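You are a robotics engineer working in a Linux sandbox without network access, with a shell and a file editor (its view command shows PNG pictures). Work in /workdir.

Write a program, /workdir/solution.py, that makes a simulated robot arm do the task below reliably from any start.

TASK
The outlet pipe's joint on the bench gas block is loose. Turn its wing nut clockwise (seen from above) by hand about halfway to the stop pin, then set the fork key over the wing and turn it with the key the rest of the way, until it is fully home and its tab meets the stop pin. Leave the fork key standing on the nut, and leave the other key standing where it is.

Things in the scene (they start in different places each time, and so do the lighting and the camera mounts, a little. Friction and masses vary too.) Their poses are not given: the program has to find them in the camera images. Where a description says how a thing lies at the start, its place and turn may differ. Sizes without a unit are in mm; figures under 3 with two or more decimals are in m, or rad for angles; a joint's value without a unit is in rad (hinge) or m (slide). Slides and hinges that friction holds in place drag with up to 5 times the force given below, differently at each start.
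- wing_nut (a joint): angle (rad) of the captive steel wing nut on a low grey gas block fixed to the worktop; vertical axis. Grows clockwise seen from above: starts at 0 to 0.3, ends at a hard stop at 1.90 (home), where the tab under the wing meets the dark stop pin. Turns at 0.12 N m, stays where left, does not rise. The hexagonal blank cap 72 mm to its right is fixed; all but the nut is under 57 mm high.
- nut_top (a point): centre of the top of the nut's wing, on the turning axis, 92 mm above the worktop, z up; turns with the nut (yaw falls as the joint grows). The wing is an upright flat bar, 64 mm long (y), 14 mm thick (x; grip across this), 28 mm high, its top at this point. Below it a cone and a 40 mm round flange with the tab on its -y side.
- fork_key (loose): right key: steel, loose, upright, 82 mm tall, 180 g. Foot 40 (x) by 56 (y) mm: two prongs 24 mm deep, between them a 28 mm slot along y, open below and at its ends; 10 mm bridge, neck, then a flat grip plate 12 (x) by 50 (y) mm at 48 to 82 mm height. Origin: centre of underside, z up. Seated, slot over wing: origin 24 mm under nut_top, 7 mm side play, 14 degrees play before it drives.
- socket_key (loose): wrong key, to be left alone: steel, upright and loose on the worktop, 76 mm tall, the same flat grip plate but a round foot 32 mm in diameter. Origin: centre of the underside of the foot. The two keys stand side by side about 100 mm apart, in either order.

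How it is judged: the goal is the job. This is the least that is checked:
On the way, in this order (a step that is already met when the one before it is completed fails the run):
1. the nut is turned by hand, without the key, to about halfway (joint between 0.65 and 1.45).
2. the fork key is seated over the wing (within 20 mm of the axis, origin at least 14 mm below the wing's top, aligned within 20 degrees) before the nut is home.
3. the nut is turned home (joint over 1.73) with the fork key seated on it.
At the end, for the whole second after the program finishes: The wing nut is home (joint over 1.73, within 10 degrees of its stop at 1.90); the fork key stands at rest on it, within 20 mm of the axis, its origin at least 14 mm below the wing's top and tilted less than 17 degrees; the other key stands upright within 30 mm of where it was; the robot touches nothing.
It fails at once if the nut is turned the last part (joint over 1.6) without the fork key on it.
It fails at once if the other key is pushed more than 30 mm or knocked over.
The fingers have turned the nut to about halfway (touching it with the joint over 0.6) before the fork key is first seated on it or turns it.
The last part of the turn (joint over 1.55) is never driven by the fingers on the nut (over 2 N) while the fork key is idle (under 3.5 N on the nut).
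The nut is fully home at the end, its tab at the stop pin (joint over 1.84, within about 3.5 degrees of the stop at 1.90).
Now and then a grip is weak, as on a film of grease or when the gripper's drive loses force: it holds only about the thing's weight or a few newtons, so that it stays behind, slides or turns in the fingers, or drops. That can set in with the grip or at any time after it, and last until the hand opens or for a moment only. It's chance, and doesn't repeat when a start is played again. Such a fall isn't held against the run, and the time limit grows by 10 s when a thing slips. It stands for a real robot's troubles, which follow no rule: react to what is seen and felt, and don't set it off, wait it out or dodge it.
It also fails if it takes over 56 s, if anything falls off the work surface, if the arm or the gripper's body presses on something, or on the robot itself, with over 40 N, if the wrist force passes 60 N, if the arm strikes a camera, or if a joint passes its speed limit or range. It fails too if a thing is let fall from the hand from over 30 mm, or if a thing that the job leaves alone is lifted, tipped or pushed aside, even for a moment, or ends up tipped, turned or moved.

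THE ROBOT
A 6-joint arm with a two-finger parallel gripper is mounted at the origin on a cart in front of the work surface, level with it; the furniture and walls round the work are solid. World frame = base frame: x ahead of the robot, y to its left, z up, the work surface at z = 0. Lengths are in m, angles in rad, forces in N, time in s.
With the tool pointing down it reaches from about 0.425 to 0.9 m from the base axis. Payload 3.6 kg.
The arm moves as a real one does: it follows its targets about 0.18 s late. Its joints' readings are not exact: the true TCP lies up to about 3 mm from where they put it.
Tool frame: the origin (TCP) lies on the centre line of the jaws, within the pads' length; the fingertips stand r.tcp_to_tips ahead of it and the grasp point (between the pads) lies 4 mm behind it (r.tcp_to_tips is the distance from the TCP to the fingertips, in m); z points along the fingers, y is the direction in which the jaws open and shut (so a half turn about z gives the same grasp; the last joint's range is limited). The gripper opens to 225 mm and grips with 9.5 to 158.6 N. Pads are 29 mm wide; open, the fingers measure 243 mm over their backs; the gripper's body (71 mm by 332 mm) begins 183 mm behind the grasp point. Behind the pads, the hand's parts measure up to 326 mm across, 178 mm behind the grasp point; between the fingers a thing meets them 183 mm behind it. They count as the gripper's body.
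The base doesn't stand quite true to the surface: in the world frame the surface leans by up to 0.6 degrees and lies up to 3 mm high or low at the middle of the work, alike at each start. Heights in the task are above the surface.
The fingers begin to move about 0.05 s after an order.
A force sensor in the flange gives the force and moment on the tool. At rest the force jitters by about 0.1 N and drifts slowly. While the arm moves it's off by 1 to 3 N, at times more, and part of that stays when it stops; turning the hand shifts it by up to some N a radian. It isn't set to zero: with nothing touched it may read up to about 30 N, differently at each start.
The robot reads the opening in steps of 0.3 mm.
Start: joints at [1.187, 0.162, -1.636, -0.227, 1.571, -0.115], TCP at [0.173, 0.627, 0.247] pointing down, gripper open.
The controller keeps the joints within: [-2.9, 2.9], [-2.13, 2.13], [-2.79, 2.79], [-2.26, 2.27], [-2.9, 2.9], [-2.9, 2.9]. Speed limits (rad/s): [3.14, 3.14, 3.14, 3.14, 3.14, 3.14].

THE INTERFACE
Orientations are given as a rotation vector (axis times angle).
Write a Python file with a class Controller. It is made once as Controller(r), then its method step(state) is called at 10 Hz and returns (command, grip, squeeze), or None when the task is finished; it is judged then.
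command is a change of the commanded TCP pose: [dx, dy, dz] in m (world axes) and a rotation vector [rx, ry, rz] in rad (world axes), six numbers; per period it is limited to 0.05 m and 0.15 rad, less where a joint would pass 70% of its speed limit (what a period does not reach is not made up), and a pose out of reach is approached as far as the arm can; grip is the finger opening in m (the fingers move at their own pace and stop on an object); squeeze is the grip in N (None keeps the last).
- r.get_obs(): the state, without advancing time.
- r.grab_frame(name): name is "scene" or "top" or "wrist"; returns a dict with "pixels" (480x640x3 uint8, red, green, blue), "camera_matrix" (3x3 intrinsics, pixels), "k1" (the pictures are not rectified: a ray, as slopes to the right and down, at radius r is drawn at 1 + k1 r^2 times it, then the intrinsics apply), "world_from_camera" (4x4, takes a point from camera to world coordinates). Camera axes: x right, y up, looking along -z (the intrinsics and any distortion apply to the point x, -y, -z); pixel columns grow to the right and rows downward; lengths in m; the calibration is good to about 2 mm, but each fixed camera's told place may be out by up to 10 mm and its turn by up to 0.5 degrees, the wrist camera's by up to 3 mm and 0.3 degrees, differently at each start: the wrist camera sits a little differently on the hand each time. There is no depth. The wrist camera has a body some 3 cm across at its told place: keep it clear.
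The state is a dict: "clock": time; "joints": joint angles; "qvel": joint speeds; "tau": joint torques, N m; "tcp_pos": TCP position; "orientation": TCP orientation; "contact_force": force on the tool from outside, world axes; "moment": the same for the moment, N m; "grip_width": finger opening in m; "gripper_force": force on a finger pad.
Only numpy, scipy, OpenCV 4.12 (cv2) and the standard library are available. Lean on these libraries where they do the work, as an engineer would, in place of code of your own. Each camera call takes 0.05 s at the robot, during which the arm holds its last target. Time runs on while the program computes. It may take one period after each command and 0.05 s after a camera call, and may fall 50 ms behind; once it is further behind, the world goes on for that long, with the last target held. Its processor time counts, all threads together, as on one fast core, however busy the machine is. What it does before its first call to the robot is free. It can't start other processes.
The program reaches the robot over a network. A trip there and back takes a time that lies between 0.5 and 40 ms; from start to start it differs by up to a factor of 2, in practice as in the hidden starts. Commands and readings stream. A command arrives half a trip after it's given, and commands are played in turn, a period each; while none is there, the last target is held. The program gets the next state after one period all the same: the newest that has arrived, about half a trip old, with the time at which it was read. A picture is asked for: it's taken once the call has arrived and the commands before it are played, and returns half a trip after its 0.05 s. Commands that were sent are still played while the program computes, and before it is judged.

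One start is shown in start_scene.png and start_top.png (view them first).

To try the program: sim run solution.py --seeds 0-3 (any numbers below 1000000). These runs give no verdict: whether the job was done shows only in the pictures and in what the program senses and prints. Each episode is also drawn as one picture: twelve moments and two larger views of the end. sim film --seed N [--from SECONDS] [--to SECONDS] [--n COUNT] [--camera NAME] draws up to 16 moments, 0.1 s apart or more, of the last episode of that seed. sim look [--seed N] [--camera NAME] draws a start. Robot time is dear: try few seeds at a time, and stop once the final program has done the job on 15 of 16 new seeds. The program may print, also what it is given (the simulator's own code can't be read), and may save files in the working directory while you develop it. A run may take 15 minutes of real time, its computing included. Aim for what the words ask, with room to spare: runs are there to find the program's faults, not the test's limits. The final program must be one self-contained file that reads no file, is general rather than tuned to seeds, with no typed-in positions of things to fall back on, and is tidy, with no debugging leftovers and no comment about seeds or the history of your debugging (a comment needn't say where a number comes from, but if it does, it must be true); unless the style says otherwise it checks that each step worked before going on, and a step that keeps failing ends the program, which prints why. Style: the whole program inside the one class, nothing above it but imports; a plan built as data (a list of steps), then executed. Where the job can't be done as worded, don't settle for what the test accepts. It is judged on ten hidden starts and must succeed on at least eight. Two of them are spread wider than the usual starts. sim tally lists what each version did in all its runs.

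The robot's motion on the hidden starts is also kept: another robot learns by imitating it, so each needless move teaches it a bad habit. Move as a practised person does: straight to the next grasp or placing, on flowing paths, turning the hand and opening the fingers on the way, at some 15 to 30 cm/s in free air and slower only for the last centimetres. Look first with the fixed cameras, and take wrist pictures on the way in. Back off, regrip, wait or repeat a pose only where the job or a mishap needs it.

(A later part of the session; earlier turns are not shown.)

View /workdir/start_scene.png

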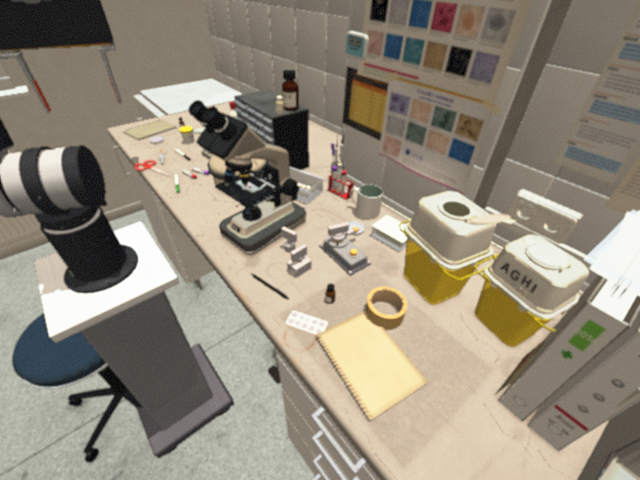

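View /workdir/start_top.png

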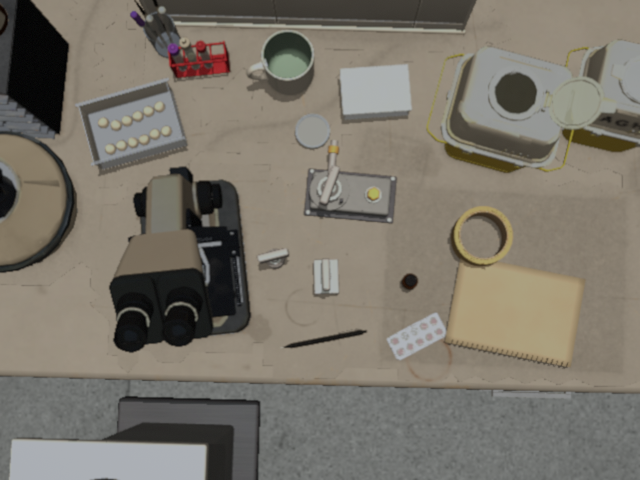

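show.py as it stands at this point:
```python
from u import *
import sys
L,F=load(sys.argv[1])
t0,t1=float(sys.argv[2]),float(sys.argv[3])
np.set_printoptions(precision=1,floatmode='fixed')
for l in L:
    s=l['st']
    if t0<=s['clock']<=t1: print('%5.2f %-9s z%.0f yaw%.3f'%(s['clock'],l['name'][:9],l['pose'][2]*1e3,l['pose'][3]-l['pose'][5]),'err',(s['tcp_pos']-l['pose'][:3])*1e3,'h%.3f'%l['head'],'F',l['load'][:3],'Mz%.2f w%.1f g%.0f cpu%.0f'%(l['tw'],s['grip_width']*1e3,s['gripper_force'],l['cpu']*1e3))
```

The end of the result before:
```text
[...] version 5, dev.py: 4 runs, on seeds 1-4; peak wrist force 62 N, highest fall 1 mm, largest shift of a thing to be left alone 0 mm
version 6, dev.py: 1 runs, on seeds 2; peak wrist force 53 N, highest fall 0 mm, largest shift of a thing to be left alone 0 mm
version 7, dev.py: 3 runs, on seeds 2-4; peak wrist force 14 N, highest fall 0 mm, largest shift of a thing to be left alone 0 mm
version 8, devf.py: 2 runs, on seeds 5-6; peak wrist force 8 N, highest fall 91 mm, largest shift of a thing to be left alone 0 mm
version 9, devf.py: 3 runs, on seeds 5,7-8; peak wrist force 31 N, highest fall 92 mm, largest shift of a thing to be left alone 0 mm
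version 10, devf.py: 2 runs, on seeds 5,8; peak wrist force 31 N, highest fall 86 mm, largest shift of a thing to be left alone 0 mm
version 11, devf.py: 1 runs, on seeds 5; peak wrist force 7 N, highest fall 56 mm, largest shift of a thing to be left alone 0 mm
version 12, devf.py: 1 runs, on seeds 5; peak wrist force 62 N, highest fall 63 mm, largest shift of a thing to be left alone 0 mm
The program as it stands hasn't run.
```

```bash
cd /workdir && sed -n 520,800p solution.py
```

```bash
cd /workdir && sed -n 800,1050p solution.py
```

```bash
cd /workdir && python show.py 1257 5 11
```

```text
        radius = np.hypot(wrist[:, 0], wrist[:, 1])
        base = np.arctan2(wrist[:, 1], wrist[:, 0]) - np.arcsin(np.minimum(0.075 / radius, 1))
        side = np.column_stack([-np.sin(base), np.cos(base), 0 * base])
        forward = np.cross(pointing, side)
        forward /= np.linalg.norm(forward, axis=1, keepdims=True)
        knuckle = wrist - 0.241 * forward
        link = np.stack([forward, side, np.cross(forward, side)], axis=2)
        # Rounded boxes (origin, axes, centre, half sizes, rounding):
        # fingers, gripper body, camera, wrist, last link, fourth joint's housing.
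        solids = [(tcp, axes, (0, 0, -0.09), (0.0145, opening / 2 + 0.009, 0.098), 0),
                  (tcp, axes, (0, 0, -0.245), (0.036, 0.166, 0.063), 0),
                  (tcp, axes, (0.04, 0.005, -0.286), (0.042, 0, 0), 0.022),
                  (tcp, axes, (0, 0, -0.38), (0, 0, 0.07), 0.04),
                  (knuckle, link, (0.12, 0, 0), (0.12, 0, 0), 0.04),
                  (knuckle, link, (0, -0.06, 0), (0.015, 0.055, 0.015), 0.04)]
        gap = np.full(len(poses), np.inf)
        for origin, frame, centre, half, rounding in solids:
            x, y, z = np.moveaxis(np.abs((points[:, :3] - origin[:, None]) @ frame - centre) - half, 2, 0)
            distance = np.sqrt(np.maximum(x, 0) ** 2 + np.maximum(y, 0) ** 2 + np.maximum(z, 0) ** 2)
            distance += np.minimum(np.maximum(np.maximum(x, y), z), 0)
            gap = np.minimum(gap, (distance - points[:, 3]).min(1) - rounding)
        last_joint = np.arctan2((np.cross(forward, axes[:, :, 0]) * pointing).sum(1), (forward * axes[:, :, 0]).sum(1))
        unfolded = knuckle[:, 0] * np.cos(base) + knuckle[:, 1] * np.sin(base) - 0.172
        return np.minimum.reduce([gap, unfolded, 0.75 - wrist[:, 0], 0.89 - radius, 2.7 - np.abs(last_joint)])

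    def first_clear(self, options, paths, opening, points):
        """The first option whose paths keep the margin, or else the roomiest, with its gap."""
        best, room = None, -np.inf
        for option in options:
            gap = np.inf
            for path in paths(option):
                gap = min(gap, self.clearance(path[::-2], opening(option), points).min())
                if gap <= room:
                    break
            if gap > room:
                best, room = option, gap
            if room >= self.MARGIN:
                break
        return best, room

    def nut_grasp(self, angle, lean):
        """The hand on the wing. Only its twist follows the angle, so the arm can stand still."""
        middle = 0.55
        height = self.ground + self.WING_TOP - 0.011 + 0.010 * np.sin(lean)
        return np.array([*self.nut[:2], height, self.nut[2] - self.ZERO - middle, lean,
                         np.arctan(np.tan(angle - middle) / np.cos(lean))])

    def key_grasp(self, hold):
        height = self.ground + self.KEY_GRASP + self.SEAT * (self.rest == "seated")
        return np.array([*self.key[:2], height, self.key[2] + hold["grip"], hold["lean"], 0])

    def key_seat(self, hold, angle):
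        """The hand holding the key over the wing, the slot turned to the given nut angle."""
        height = self.ground + self.SEAT + self.KEY_GRASP + self.HOVER
        return np.array([*self.nut[:2], height, self.nut[2] - self.ZERO - angle + hold["seat"], hold["lean"], 0])

    def fetch_path(self, hold):
        grasp = self.key_grasp(hold)
        return self.hop(self.pose, grasp, grasp[2] + 0.085 + hold["extra"])

    def carry_path(self, hold, start):
        seat = self.key_seat(hold, self.nut[3])
        if self.rest == "seated":
            return self.line(start, np.r_[seat[:3], start[3:]], 0.3)
        return self.hop(start, seat, seat[2] + 0.048 + hold["extra"] / 2)

    def choose_hold(self):
        """The plainest way to take, carry and turn the key that keeps clear of everything, and its gap."""
        points, end = self.obstacles(), self.HOME + self.PLAY + 0.04
        around = np.vstack([points, self.cloud(self.gas_block(self.nut)[-1:], 0.002, 0.012)])
        leans = np.radians([0, 10, -10, 18, -18, 26, -26, 34, -34, 42, -42])
        options = []
        for width, grip, seat in ((self.ACROSS, np.pi / 2, 0.0), (self.ALONG, 0.0, np.pi / 2)):
            def gaps(poses, near=points):
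                return self.clearance(np.array(poses), width + self.SPARE, near)

            grip -= np.pi * np.round((self.key[2] + grip + 0.7) / np.pi)
            takes = [dict(grip=grip + k * np.pi, lean=lean) for k in (-1, 0, 1) for lean in leans
                     if abs(self.key[2] + grip + k * np.pi + 0.7) < 2.9]
            turns = [dict(seat=seat + k * np.pi, lean=lean) for k in (-1, 0, 1) for lean in leans
                     if -2.3 < self.key_seat(dict(seat=seat + k * np.pi, lean=0), self.nut[3])[3] < 2.3]
            take_gaps = gaps([self.key_grasp(take) for take in takes], around)
            turn_gaps = np.minimum(*(gaps([self.key_seat(turn, a) for turn in turns]) for a in (self.nut[3], end)))
            for (take, take_gap), (turn, turn_gap) in product(zip(takes, take_gaps), zip(turns, turn_gaps)):
                if take["lean"] != turn["lean"]:
                    continue
                first, second = self.key_grasp(take)[3], self.key_seat(turn, self.nut[3])[3]
                if self.rest == "seated" and abs(second - first) > np.pi / 2:
                    continue
                cost = (0.3 * (abs(first - self.heading()) + abs(second - first)) + 2 * abs(take["lean"])
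                        + 25 * width + 300 * max(self.MARGIN - min(take_gap, turn_gap), 0))
                options += [dict(take, **turn, width=width, extra=extra, cost=cost + 8 * extra)
                            for extra in (0, 0.05, 0.11)]

        def paths(hold):
            yield self.line(self.key_seat(hold, self.nut[3]), self.key_seat(hold, end))
            yield self.fetch_path(hold)
            yield self.carry_path(hold, self.key_grasp(hold))

        options.sort(key=lambda hold: hold["cost"])
        return self.first_clear(options[:24], paths, lambda hold: hold["width"] + self.SPARE, points)

    def fallen_grasp(self, take, key):
        """The hand on a fallen key, with the fingertips just clear of the worktop."""
        along, height, _ = self.LYING[self.rest][take["by"]]
        height = max(height, 0.004 + 0.008 * np.cos(take["lean"]) + 0.0145 * abs(np.sin(take["lean"])))
        spot = key[:2] + (along - self.MIDDLE) * np.array([np.cos(key[2]), np.sin(key[2])])
        return np.array([*spot, self.ground + height, key[2] + take["grip"], take["lean"], 0])

    def choose_move(self, key, start, takes, ends, points):
        """The plainest clear move of a fallen key, from ways to take it and ends(take), and its gap."""
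        def opening(take):
            return self.LYING[self.rest][take["by"]][2] + self.SPARE

        def paths(move):
            grasp = self.fallen_grasp(move, key)
            yield self.hop(grasp, move["place"], move["height"])
            yield self.hop(start, grasp, move["height"])

        moves = []
        for take in takes:
            grasp = self.fallen_grasp(take, key)
            gap = self.clearance(grasp[None], opening(take), points)[0]
            if gap > -0.01 and abs(grasp[3] + 0.7) < 2.9:
                keys, poses, costs = zip(*ends(take))
                rooms = np.minimum(self.clearance(np.array(poses), opening(take), points), gap)
                moves += [dict(take, key=end, place=pose,
                               cost=cost + 0.2 * abs(pose[3] - grasp[3]) + 300 * max(self.MARGIN - room, 0))
                          for end, pose, cost, room in zip(keys, poses, costs, rooms)]
        moves.sort(key=lambda move: move["cost"])
        options = [dict(move, height=height) for move in moves[:12] for height in (0.2, 0.33)]
        return self.first_clear(options, paths, opening, points)

    def choose_righting(self, least):
        """A clear way to stand the fallen key up, or else to lay it where that can be done, and its gap.

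        Standing it up takes it by the plate with the hand leaning towards its top, and ends leaning
        the other way, with the key near enough to upright to rock onto its foot.
        """
        lying = self.LYING[self.rest]
        points = np.vstack([self.obstacles(), self.cloud(self.gas_block(self.nut), 0.003, 0.015)])
        tilt, low = lying["tilt"] - 0.25, points[points[:, 2] < 0.1, :2]
        spots = [self.key_home + shift for shift in ((0, 0), (0.03, 0), (0, -0.03), (0.06, -0.04))] + [self.key[:2]]
        places = [(spot, yaw, 0.3 * index + 100 * max(0.055 - np.linalg.norm(low - spot, axis=1).min(), 0))
                  for index, spot in enumerate(spots) for yaw in np.arange(-3.3, 2.0, 0.25)]

        def stood(take):
            lean = take["lean"] - np.sign(take["lean"]) * tilt
            return [(np.r_[spot, yaw - take["grip"] + lying["turn"]],
                     np.r_[spot + 0.01 * self.spin(yaw - take["grip"])[:2, 0], self.ground + 0.063, yaw, lean, 0], cost)
                    for spot, yaw, cost in places]

        def stand(key, start):
            takes = [dict(by="plate", grip=k * np.pi, lean=(-1) ** k * (tilt / 2 + more))
                     for k in range(-4, 4) for more in (-0.25, -0.1, 0.1)]
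            return self.choose_move(key, start, takes, stood, points)

        move, gap = stand(self.key, self.pose)
        if gap >= least:
            return move, gap
        later = dict(by="plate", grip=0.0, lean=tilt / 2 - 0.1)
        poses = np.array([self.fallen_grasp(later, np.r_[spot, yaw]) for spot, yaw, _ in places])
        costs = [cost for _, _, cost in places] - 40 * np.minimum(self.clearance(poses, 0.08, points), 0.06)
        handy = [(np.r_[places[k][0], places[k][1]], poses[k]) for k in np.argsort(costs)[:6]]
        targets = list(islice((key for key, pose in handy if stand(key, self.raised(pose, 0.2))[1] >= least), 3))
        if not targets:
            return move, gap

        def laid(take):
            keys = [key + [0, 0, 2 * np.pi * np.round((-0.7 - key[2] - take["grip"]) / (2 * np.pi))] for key in targets]
            return [(key, self.fallen_grasp(take, key), abs(take["lean"]) + (take["by"] == "length")) for key in keys]

        takes = [dict(by="length" if k % 2 else "foot", grip=k * np.pi / 2, lean=lean)
                 for k in range(-8, 6) for lean in (0, 0.3, -0.3, 0.5, -0.5, 0.7, -0.7)]
        return max((move, gap), self.choose_move(self.key, self.pose, takes, laid, points), key=lambda choice: choice[1])

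    # ------------------------------------------------------------------ moving and feeling

    def glide(self, path, goal=None, looks=(), see=None, check=None):
        """Follow a path, steering its end onto goal(), which see() refines from pictures on the way.

        Stops, and returns the fault, at a knock, if no picture shows the goal, or if check() names one.
        """
        offset, frame, seen = np.zeros(6), None, False
        for index, pose in enumerate(path):
            fault = check and check()
            if fault:
                return fault
            if frame is not None:
                seen = see(self.prepare(frame)) or seen
                if not seen and index > max(looks):
                    fault = "the wrist camera does not see it"
            if index > 5 and self.knock() > 18:
                fault = "the hand knocked against something"
            if fault:
                yield from self.halt()
                return fault
            frame = self.wrist_view() if index in looks else None
            if goal:
                offset += (goal() - path[-1] - offset) * max(0.35, 1 / (len(path) - index))
            yield pose + offset

    def halt(self):
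        """Take the target back to where the hand is."""
        position = np.array(self.state["tcp_pos"])
        for _ in range(2):
            yield np.r_[self.pose[:3] + np.clip(position - self.pose[:3], -0.028, 0.028), self.pose[3:]]

    def settle(self, within, check=None):
        """Hold the target until the arm has caught up; returns a fault if it does not."""
        for _ in range(12):
            fault = check and check()
            if fault or np.linalg.norm(self.state["tcp_pos"] - self.pose[:3]) < within:
                return fault
            yield self.pose
        if np.linalg.norm(self.state["tcp_pos"] - self.pose[:3]) > 0.006:
            return "the hand did not arrive"

    def fetch(self, path, goal):
        """Follow a path down to the key, looking at it on the way."""
        fault = yield from self.glide(path, goal, (len(path) - 11, len(path) - 8), self.see_key)
        return fault or (yield from self.settle(0.005))

    def set_down(self, path, width):
        """Carry the key along a path, on down until it touches, and let go. Returns a fault, if any."""
        def check():
            return self.key_lost(width) or (self.touching(path[-1, 2] + 0.04) and "touch")

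        fault = yield from self.glide(path, check=check)
        if not fault:
            creep = [self.raised(path[-1], -0.0015 * k) for k in range(1, 12)]
            fault = yield from self.glide(creep, check=check)
        yield from self.halt()
        if fault and fault != "touch":
            return fault
        yield from self.release(width)

    def touching(self, below):
        """Whether the hand, on its way down under a height, is being pushed up."""
        return self.pose[2] < self.state["tcp_pos"][2] < below and self.forces[-1][2] - self.forces[0][2] > 9

    def key_lost(self, width):
        if self.state["grip_width"] < width - 0.004:
            return "the key slipped from the fingers"

    def knock(self):
        return np.linalg.norm(self.forces[-1] - self.forces[0])

    def heading(self):
        """The measured compass direction of the pads' faces."""
        jaw = Rotation.from_rotvec(self.state["orientation"]).apply([0, 1, 0])
        near = self.pose[3] - self.pose[5]
        return near + (np.arctan2(jaw[0], -jaw[1]) - near + np.pi) % (2 * np.pi) - np.pi

    def tare(self):
        axes = Rotation.from_rotvec(self.state["orientation"])
        self.bias = axes.inv().apply([self.state["contact_force"], self.state["moment"]])

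    def load(self):
        """Force and moment at the flange since the last tare, in world axes."""
        axes = Rotation.from_rotvec(self.state["orientation"])
        return np.array([self.state["contact_force"], self.state["moment"]]) - axes.apply(self.bias)

    def torque(self, below):
        """The torque that resists a clockwise turn about the upright through a point below the TCP."""
        arm = Rotation.from_rotvec(self.state["orientation"]).apply([0, 0, self.LEVER]) - [0, 0, below]
        return self.load()[1] @ arm / arm[2]

    def push(self):
        """The force on the hand. Its sideways part is taken from the moment, which drifts less."""
        force, moment = self.load()
        pointing = Rotation.from_rotvec(self.state["orientation"]).apply([0, 0, 1])
        return np.cross(moment, pointing) / self.LEVER + pointing * (force @ pointing)

    def give(self):
        """A small shift of the hand that eases the force on it."""
        force = self.push()
        excess = np.sign(force) * np.maximum(np.abs(force) - 5.0, 0)
        return np.r_[np.clip(excess * 2.5e-5, -0.0008, 0.0008), 0, 0, 0]

    def close(self, squeeze):
```

```text
    def close(self, squeeze):
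        """Shut the fingers until they press on something. Returns the opening."""
        self.tare()
        self.opening, self.squeeze = 0.0, squeeze
        for index in range(10):
            before = self.state["grip_width"]
            yield self.pose
            if not self.weak() or (index > 2 and before - self.state["grip_width"] < 0.0005):
                break
        return self.state["grip_width"]

    def release(self, width):
        """Open the fingers from a thing of that width, until they are clear of it."""
        self.opening = width + self.SPARE
        for _ in range(10):
            yield self.pose
            if self.state["grip_width"] > width + 0.008:
                break

    def weak(self):
        return self.state["gripper_force"] < 0.6 * self.squeeze

    # ------------------------------------------------------------------ steps

    def survey(self):
        frame, view = self.wrist_view(), self.develop(self.r.grab_frame("top"))
        yield self.pose
        self.calibrate(frame)
        pose, match = self.find_block(view)
        if match < 0.55:
            return "the gas block is not in the picture"
        self.nut = np.r_[pose, 0.15]
        self.scope = self.find_microscope(view)
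        self.bins = self.find_bins(view)
        self.steel = self.steel_tint(view)
        image, near = self.steel_image(view, []), self.nut[:2] - [0.1, 0]
        (self.key, match), (self.other, other_match) = (
            self.find_key(view, image, partial(self.standing, shape), near, np.arange(12) * np.pi / 12)
            for shape in (self.fork, self.socket))
        print('survey', self.nut, self.key, self.other, self.scope, match, other_match)
        if min(match, other_match) < 0.5 or np.linalg.norm(self.key[:2] - self.other[:2]) < 0.03:
            return "the two keys cannot be told apart"
        self.key_home = self.key[:2].copy()

    def reach_nut(self):
        def route(option):
            lean, height, overlap = option
            grasp = self.nut_grasp(self.nut[3], lean)
            if np.linalg.norm(grasp[:2] - self.pose[:2]) < 0.15:
                return self.hop(self.pose, grasp, 0.24)
            return self.swing(self.pose, grasp, height, overlap)

        def paths(option):
            yield self.line(self.nut_grasp(0.0, option[0]), self.nut_grasp(self.HALFWAY, option[0]))
            yield route(option)[-36:]

        options = [(lean, height, overlap) for lean in np.radians([0, 7, 13, 19, 25, 31, 37])
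                   for height, overlap in ((0.38, 1.1), (0.42, 0.7))]
        option, gap = self.first_clear(options, paths, lambda _: 0.046, self.obstacles())
        print('nut option', option, gap)
        if gap < self.NO_ROOM:
            return "there is no room for the hand over the nut"
        self.opening, self.nut_lean, path = 0.046, option[0], route(option)
        looks = [np.flatnonzero(path[:, 2] > min(height, path[:, 2].max() - 0.005))[-1] for height in (0.32, 0.19)]
        fault = yield from self.glide(path, lambda: self.nut_grasp(self.nut[3], self.nut_lean), looks, self.see_nut)
        return fault or (yield from self.settle(0.007))

    def wing_excess(self):
        """How much wider the fingers stand than the wing needs, at the jaws' present slope."""
        slope = abs(Rotation.from_rotvec(self.state["orientation"]).apply([0, 1, 0])[2])
        return self.state["grip_width"] - self.WING - 0.02 * slope

    def grip_wing(self):
        yield from self.close(26.0)
        if not -0.008 < self.wing_excess() < 0.012:
            return "the fingers did not close on the wing"

    def turn_by_hand(self):
        path = self.line(self.pose, self.nut_grasp(self.HALFWAY, self.nut_lean), 0.6)
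        for index, twist in enumerate(np.r_[path[:, 5], [path[-1, 5]] * 2]):
            lag = max(self.wing_excess(), 0) / 0.029
            self.nut[3] = self.nut[2] - self.ZERO - self.heading() - lag
            if index > 1 and (lag > 0.12 or self.state["grip_width"] < 0.008):
                return "the wing slips in the fingers"
            if np.linalg.norm(self.push()) > 38:
                return "the hand binds on the wing"
            yield np.r_[self.pose[:5], twist] + self.give()
        self.nut[3] = self.HALFWAY - lag
        yield from self.release(self.WING)
        print('turned', self.nut, lag)

    def stand_key_up(self):
        for least in (-0.004, self.NO_ROOM):
            if self.rest not in self.LYING:
                return None
            move, gap = self.choose_righting(least)
            print('righting', move, gap)
            if gap < self.NO_ROOM:
                return "there is no room for the hand at the fallen key"
            width, grasp = self.LYING[self.rest][move["by"]][2], lambda: self.fallen_grasp(move, self.key)
            self.opening = width + self.SPARE
            fault = yield from self.fetch(self.hop(self.pose, grasp(), move["height"]), grasp)
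            if fault:
                return fault
            if abs((yield from self.close(22.0)) - width) > 0.004 or self.weak():
                return "the fingers do not hold the fallen key"
            path = self.hop(self.pose, self.raised(move["place"], 0.008), move["height"])
            fault = yield from self.set_down(path, self.state["grip_width"])
            if fault:
                return fault
            self.key, self.rest = move["key"], "standing" if move["by"] == "plate" else self.rest
        if self.rest in self.LYING:
            return "the key still lies on the bench"

    def reach_key(self):
        hold, gap = self.choose_hold()
        print('hold', hold, gap)
        if gap < self.NO_ROOM:
            return "there is no room for the hand over the key"
        self.hold, self.opening = hold, hold["width"] + self.SPARE
        return (yield from self.fetch(self.fetch_path(hold), lambda: self.key_grasp(hold)))

    def grip_key(self):
        width = yield from self.close(16.0)
        self.grip_heading = self.heading()
        if abs(width - self.hold["width"]) > 0.003:
            return "the fingers did not close on the grip plate"
        if self.weak():
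            return "the grip is weak"

    def seat_key(self):
        start, path = self.pose, self.carry_path(self.hold, self.pose)

        def check():
            if self.touching(path[-1, 2] + 0.05) and self.state["tcp_pos"][2] > path[-1, 2] + 0.004:
                return "the key met the wing too early"
            if self.weak() and np.linalg.norm(self.pose[:2] - start[:2]) < 0.01:
                return "the grip has gone weak"
            return self.key_lost(self.hold["width"])

        fault = (yield from self.glide(path, check=check)) or (yield from self.settle(0.003, check))
        if not fault and self.rest != "seated":
            self.rest = "seated"
            self.tare()
        return fault

    def turn_home(self):
        """Turn until the torque rises where the stop pin should be."""
        self.squeeze, width, speed = 36.0, self.state["grip_width"], 0.0
        stop = self.key_seat(self.hold, self.HOME + self.PLAY)[3]
        for index in count():
            remaining, torque = self.heading() - stop, self.torque(0.052)
            rise = torque - np.median(self.drag[-6:] or [0.4])
            if (remaining < 0.03 and rise > 0.2) or (remaining < 0.13 and rise > 0.4):
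                print('home', remaining, torque, rise)
                self.nut[3] = self.HOME
                return None
            if abs(self.state["grip_width"] - width) > 0.001 or (index > 2 and self.weak()):
                return "the key slips in the fingers"
            if torque > 1.1 or np.linalg.norm(self.push()) > 42:
                return "the key jams before the stop"
            if remaining < -0.15:
                return "the stop pin was not felt"
            if remaining > 0.1 and torque > 0.08:
                self.drag.append(torque)
            self.grip_heading = self.heading()
            speed = min(speed + 0.025, 0.08, max(0.35 * (self.pose[3] - stop), 0.013))
            yield self.pose - [0, 0, 0, speed, 0, 0] + self.give()

    def let_go(self):
        yaw = self.heading() + 0.03
        self.opening = self.hold["width"] + self.SPARE
        yield np.r_[self.pose[:3], yaw, self.pose[4:]]
        yield from self.release(self.hold["width"])
        fault = yield from self.glide(self.line(self.pose, self.raised(self.pose, 0.07), 0.7))
        yield self.pose
        _, share = self.see_key_on_nut(self.prepare(self.wrist_view()), yaw - self.hold["seat"] + np.pi / 2)
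        if share is not None and share < 0.5:
            return "the key is not on the nut"
        return fault

    # ------------------------------------------------------------------ remedies

    def survey_again(self):
        yield self.pose
        return "survey"

    def leave_nut(self):
        yield from self.release(self.WING)
        return "reach the nut"

    def regrip_wing(self):
        yield from self.release(self.WING + 0.01)
        yield from self.glide(self.line(self.pose, self.nut_grasp(self.nut[3], self.nut_lean), 0.3))
        return "grip the wing"

    def regrip_key(self):
        """Open, and line up again with the key where it was last held firmly."""
        yield from self.release(self.hold["width"] + 0.006)
        seat = self.raised(self.key_seat(self.hold, 0.0), -self.HOVER)
        seat[3] = self.grip_heading + 0.02
        yield from self.glide(self.line(self.pose, seat, 0.4))
        yield self.pose
        return "grip the key"

    def recover_key(self):
        """Put the key down if it is still held, then find out where and how it rests."""
        if self.opening == 0 and self.state["grip_width"] > 0.008:
            yield from self.put_back()
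        if self.hold and self.rest == "standing" and np.linalg.norm(self.pose[:2] - self.key[:2]) < 0.03:
            grasp = self.key_grasp(self.hold)
            between = self.opening > 0 and abs(self.pose[2] - grasp[2]) < 0.006
            self.opening = self.hold["width"] + self.SPARE
            if between and self.see_key(self.prepare(self.wrist_view())):
                yield from self.glide(self.line(self.pose, self.key_grasp(self.hold), 0.2))
                return "grip the key"
            yield from self.glide(self.line(self.pose, self.raised(self.pose, max(grasp[2] + 0.085 - self.pose[2], 0))))
            if self.see_key(self.prepare(self.wrist_view())):
                return "reach the key"
        spot, points = self.pose[:2], self.obstacles()
        for turn in (0.0, 1.0, -2.0):
            yaw = np.clip(self.pose[3] + turn, -2.8, 1.4)
            views = [np.array([*(spot + share * (self.nut[:2] - spot)), height, yaw, 0, 0])
                     for share in (0, 0.5, 1) for height in (0.27, 0.33)]
            view, _ = self.first_clear(views, lambda v: [self.hop(self.pose, v, v[2])], lambda _: 0.11, points)
            self.opening = 0.11
            yield from self.glide(self.hop(self.pose, view, view[2]))
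            if self.see_lost_key(self.prepare(self.wrist_view()), spot):
                return "stand the key up if it has fallen"
        print("The key is not in sight, or lies where it cannot be taken.")
        return None

    def put_back(self):
        """Let go of the key on the wing if it has gone over it, or else where it was taken."""
        width, seated = self.state["grip_width"], self.ground + self.SEAT + self.KEY_GRASP
        yield from self.halt()
        over_nut = np.linalg.norm(self.pose[:2] - self.nut[:2]) < 0.015
        if self.rest != "standing" or (over_nut and self.pose[2] < seated + 0.017):
            yield from self.release(width)
            return
        grasp = self.key_grasp(self.hold)
        if np.linalg.norm(self.pose[:2] - grasp[:2]) > 0.02:
            yield from self.set_down(self.hop(self.pose, self.raised(grasp, 0.012), seated + 0.07), width)
            return
        path = self.line(self.pose, grasp, 0.2 + 15 * abs(self.pose[2] - grasp[2]))
        check = partial(self.key_lost, width)
        if (yield from self.glide(path, check=check)) or (yield from self.settle(0.004, check)):
            yield from self.halt()
        else:
            yield from self.release(width)
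```

```text
 5.13 reach_nut z305 yaw-0.083 err [-8.1 42.3 41.4] h-0.074 F [ 0.6 -0.1 11.1] Mz-0.08 w46.0 g0 cpu58
 5.23 reach_nut z287 yaw-0.075 err [-7.5 39.4 49.2] h-0.087 F [ 0.9 -0.2 13.2] Mz-0.10 w46.0 g0 cpu1
 5.33 reach_nut z268 yaw-0.070 err [-7.2 33.0 53.9] h-0.088 F [ 0.9 -0.4 10.1] Mz-0.08 w46.0 g0 cpu0
 5.43 reach_nut z248 yaw-0.065 err [-6.2 24.0 58.6] h-0.083 F [ 1.4 -0.8 13.5] Mz-0.09 w46.0 g0 cpu0
 5.53 reach_nut z229 yaw-0.061 err [-7.1 15.7 59.0] h-0.077 F [ 1.1 -0.8  9.7] Mz-0.08 w46.0 g0 cpu1
 5.63 reach_nut z209 yaw-0.057 err [-5.9  8.6 59.3] h-0.072 F [ 1.6 -1.1 13.0] Mz-0.10 w46.0 g0 cpu0
 5.73 reach_nut z190 yaw-0.055 err [-2.7  3.3 59.1] h-0.067 F [ 1.6 -1.0 10.6] Mz-0.08 w46.0 g0 cpu6
 5.90 reach_nut z171 yaw-0.044 err [ 1.0 -0.6 49.5] h-0.062 F [ 1.7 -0.8 10.8] Mz-0.08 w46.0 g0 cpu36
 6.00 reach_nut z153 yaw-0.037 err [ 2.5 -1.8 53.9] h-0.059 F [ 1.9 -1.0 12.9] Mz-0.08 w46.0 g0 cpu0
 6.10 reach_nut z137 yaw-0.033 err [ 3.0 -2.3 53.6] h-0.054 F [ 1.8 -0.9 12.6] Mz-0.06 w46.0 g0 cpu0
 6.20 reach_nut z122 yaw-0.030 err [ 3.0 -2.4 50.8] h-0.047 F [ 1.9 -0.8 12.5] Mz-0.09 w46.0 g0 cpu0
 6.30 reach_nut z108 yaw-0.028 err [ 3.0 -2.4 46.7] h-0.041 F [ 1.7 -0.8 11.4] Mz-0.06 w46.0 g0 cpu0
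 6.40 reach_nut z97 yaw-0.027 err [ 2.9 -2.3 41.7] h-0.037 F [ 1.6 -0.8 10.3] Mz-0.09 w46.0 g0 cpu0
 6.50 reach_nut z88 yaw-0.026 err [ 2.8 -2.3 35.8] h-0.034 F [ 1.7 -0.8 11.5] Mz-0.09 w46.0 g0 cpu0
 6.60 reach_nut z82 yaw-0.026 err [ 2.7 -2.3 29.1] h-0.032 F [ 1.7 -0.9 11.3] Mz-0.06 w46.0 g0 cpu0
 6.70 reach_nut z79 yaw-0.025 err [ 2.5 -2.1 21.4] h-0.031 F [ 1.7 -0.8 10.2] Mz-0.08 w46.0 g0 cpu1
 6.80 reach_nut z78 yaw-0.025 err [ 1.5 -1.5 12.5] h-0.030 F [ 1.7 -0.8 10.5] Mz-0.07 w46.0 g0 cpu0
 6.90 grip_wing z78 yaw-0.025 err [ 0.8 -0.9  6.1] h-0.029 F [ 0.0 -0.0  0.0] Mz-0.00 w46.0 g0 cpu0
 7.00 grip_wing z78 yaw-0.025 err [ 0.3 -0.6  2.8] h-0.029 F [0.1 0.1 0.3] Mz0.01 w44.6 g0 cpu0
 7.10 grip_wing z78 yaw-0.025 err [ 0.2 -0.5  1.5] h-0.029 F [ 0.1 -0.0  0.3] Mz0.01 w33.5 g0 cpu0
 7.20 grip_wing z78 yaw-0.025 err [ 0.1 -0.4  1.1] h-0.029 F [ 0.1 -0.0  0.6] Mz0.01 w20.2 g0 cpu0
 7.30 turn_by_h z79 yaw-0.047 err [ 0.3 -0.2  0.5] h-0.028 F [-6.8 16.5 20.3] Mz0.08 w14.4 g27 cpu0
 7.40 turn_by_h z79 yaw-0.108 err [ 0.3 -0.5  0.2] h-0.028 F [-6.6 16.7 20.5] Mz0.10 w14.4 g26 cpu0
 7.50 turn_by_h z79 yaw-0.199 err [ 0.4 -0.7 -0.3] h-0.031 F [-6.2 16.6 21.3] Mz0.25 w14.4 g26 cpu0
 7.60 turn_by_h z80 yaw-0.312 err [ 0.4 -1.1 -0.7] h-0.067 F [-6.1 18.0 21.7] Mz0.28 w14.4 g26 cpu0
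 7.70 turn_by_h z80 yaw-0.438 err [ 0.5 -1.4 -1.1] h-0.132 F [-6.5 19.5 22.4] Mz0.31 w14.1 g26 cpu0
 7.80 turn_by_h z81 yaw-0.568 err [ 0.5 -1.7 -1.6] h-0.223 F [-6.0 20.2 23.4] Mz0.32 w14.1 g26 cpu0
 7.90 turn_by_h z81 yaw-0.692 err [ 0.6 -1.9 -1.9] h-0.332 F [-5.9 17.8 17.6] Mz0.30 w14.1 g26 cpu0
 8.00 turn_by_h z81 yaw-0.804 err [ 0.6 -2.0 -2.2] h-0.453 F [-3.7 13.3 14.1] Mz0.30 w13.9 g26 cpu0
 8.10 turn_by_h z81 yaw-0.894 err [ 0.7 -1.9 -2.4] h-0.577 F [ 0.2 10.2 10.4] Mz0.36 w13.9 g26 cpu1
 8.20 turn_by_h z81 yaw-0.953 err [ 0.7 -1.9 -2.5] h-0.694 F [2.0 8.6 7.5] Mz0.37 w13.9 g26 cpu0
 8.30 turn_by_h z81 yaw-0.972 err [ 0.7 -1.9 -2.6] h-0.797 F [3.6 7.0 4.1] Mz0.39 w14.1 g26 cpu1
 8.40 turn_by_h z81 yaw-0.972 err [ 0.7 -1.8 -2.6] h-0.878 F [5.0 5.8 0.9] Mz0.37 w14.1 g26 cpu0
 8.50 turn_by_h z81 yaw-0.972 err [ 0.7 -1.8 -2.6] h-0.927 F [5.5 5.2 0.3] Mz0.37 w14.1 g26 cpu0
 8.60 turn_by_h z81 yaw-0.972 err [ 0.8 -1.7 -2.6] h-0.952 F [3.9 2.2 1.7] Mz0.39 w14.1 g27 cpu0
 8.70 turn_by_h z81 yaw-0.972 err [ 0.4 -1.7 -2.2] h-0.963 F [1.0 0.8 0.2] Mz0.08 w15.8 g0 cpu0
 8.80 reach_key z85 yaw-0.972 err [-0.2 -1.5 -4.8] h-0.966 F [1.0 0.6 0.2] Mz0.08 w26.9 g0 cpu35
 8.90 reach_key z94 yaw-0.972 err [ -0.1  -1.0 -13.1] h-0.968 F [ 1.0  0.7 -0.1] Mz0.11 w36.8 g0 cpu1
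 9.00 reach_key z107 yaw-0.972 err [ -1.2   0.3 -24.6] h-0.968 F [1.1 0.5 0.2] Mz0.08 w37.9 g0 cpu0
 9.10 reach_key z121 yaw-0.972 err [ -3.9   2.7 -35.7] h-0.968 F [ 0.4  1.1 -2.8] Mz0.08 w37.9 g0 cpu0
 9.20 reach_key z133 yaw-0.987 err [  0.6   2.8 -38.1] h-0.968 F [ 0.8  0.7 -1.8] Mz0.07 w37.9 g0 cpu0
 9.30 reach_key z142 yaw-1.020 err [ 10.6   3.2 -33.9] h-0.969 F [1.3 0.4 0.9] Mz0.10 w37.9 g0 cpu0
 9.40 reach_key z146 yaw-1.069 err [ 22.6   5.9 -24.6] h-0.973 F [1.8 1.3 0.4] Mz0.11 w37.9 g0 cpu0
 9.50 reach_key z146 yaw-1.130 err [ 34.8   7.5 -12.3] h-0.993 F [ 0.6  1.5 -2.7] Mz0.09 w37.9 g0 cpu0
 9.60 reach_key z146 yaw-1.200 err [46.7  6.3 -0.8] h-1.030 F [ 2.3 -0.0  6.4] Mz0.08 w37.9 g0 cpu0
 9.70 reach_key z146 yaw-1.275 err [50.8  8.5  1.1] h-1.081 F [1.0 0.8 0.0] Mz0.11 w37.9 g0 cpu0
 9.80 reach_key z146 yaw-1.352 err [54.9  8.8  2.3] h-1.143 F [1.0 0.5 1.5] Mz0.10 w37.9 g0 cpu0
 9.90 reach_key z146 yaw-1.428 err [56.5  8.8  2.7] h-1.212 F [0.7 0.6 0.6] Mz0.10 w37.9 g0 cpu0
10.00 reach_key z146 yaw-1.498 err [55.5  8.5  2.9] h-1.286 F [ 0.5  0.7 -0.2] Mz0.11 w37.9 g0 cpu1
10.10 reach_key z146 yaw-1.559 err [51.9  7.9  2.9] h-1.361 F [0.3 0.7 0.0] Mz0.11 w37.9 g0 cpu1
10.20 reach_key z145 yaw-1.608 err [46.1  7.2  4.3] h-1.434 F [ 0.2  0.9 -0.0] Mz0.10 w37.9 g0 cpu0
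10.30 reach_key z140 yaw-1.642 err [38.2  6.7  9.1] h-1.501 F [0.1 0.8 1.9] Mz0.13 w37.9 g0 cpu6
10.47 reach_key z132 yaw-1.655 err [20.8  4.0 15.5] h-1.582 F [0.2 1.1 0.2] Mz0.13 w37.9 g0 cpu43
10.57 reach_key z122 yaw-1.654 err [12.3  2.2 22.1] h-1.614 F [0.2 1.1 1.7] Mz0.13 w37.9 g0 cpu0
10.67 reach_key z111 yaw-1.653 err [ 5.6  1.1 27.3] h-1.637 F [0.1 1.2 0.2] Mz0.14 w37.9 g0 cpu7
10.83 reach_key z100 yaw-1.653 err [ 1.5 -0.4 29.9] h-1.651 F [0.4 1.4 1.9] Mz0.11 w37.9 g0 cpu31
10.93 reach_key z88 yaw-1.653 err [ 0.8 -0.6 33.1] h-1.653 F [0.5 1.2 0.9] Mz0.14 w37.9 g0 cpu0
```

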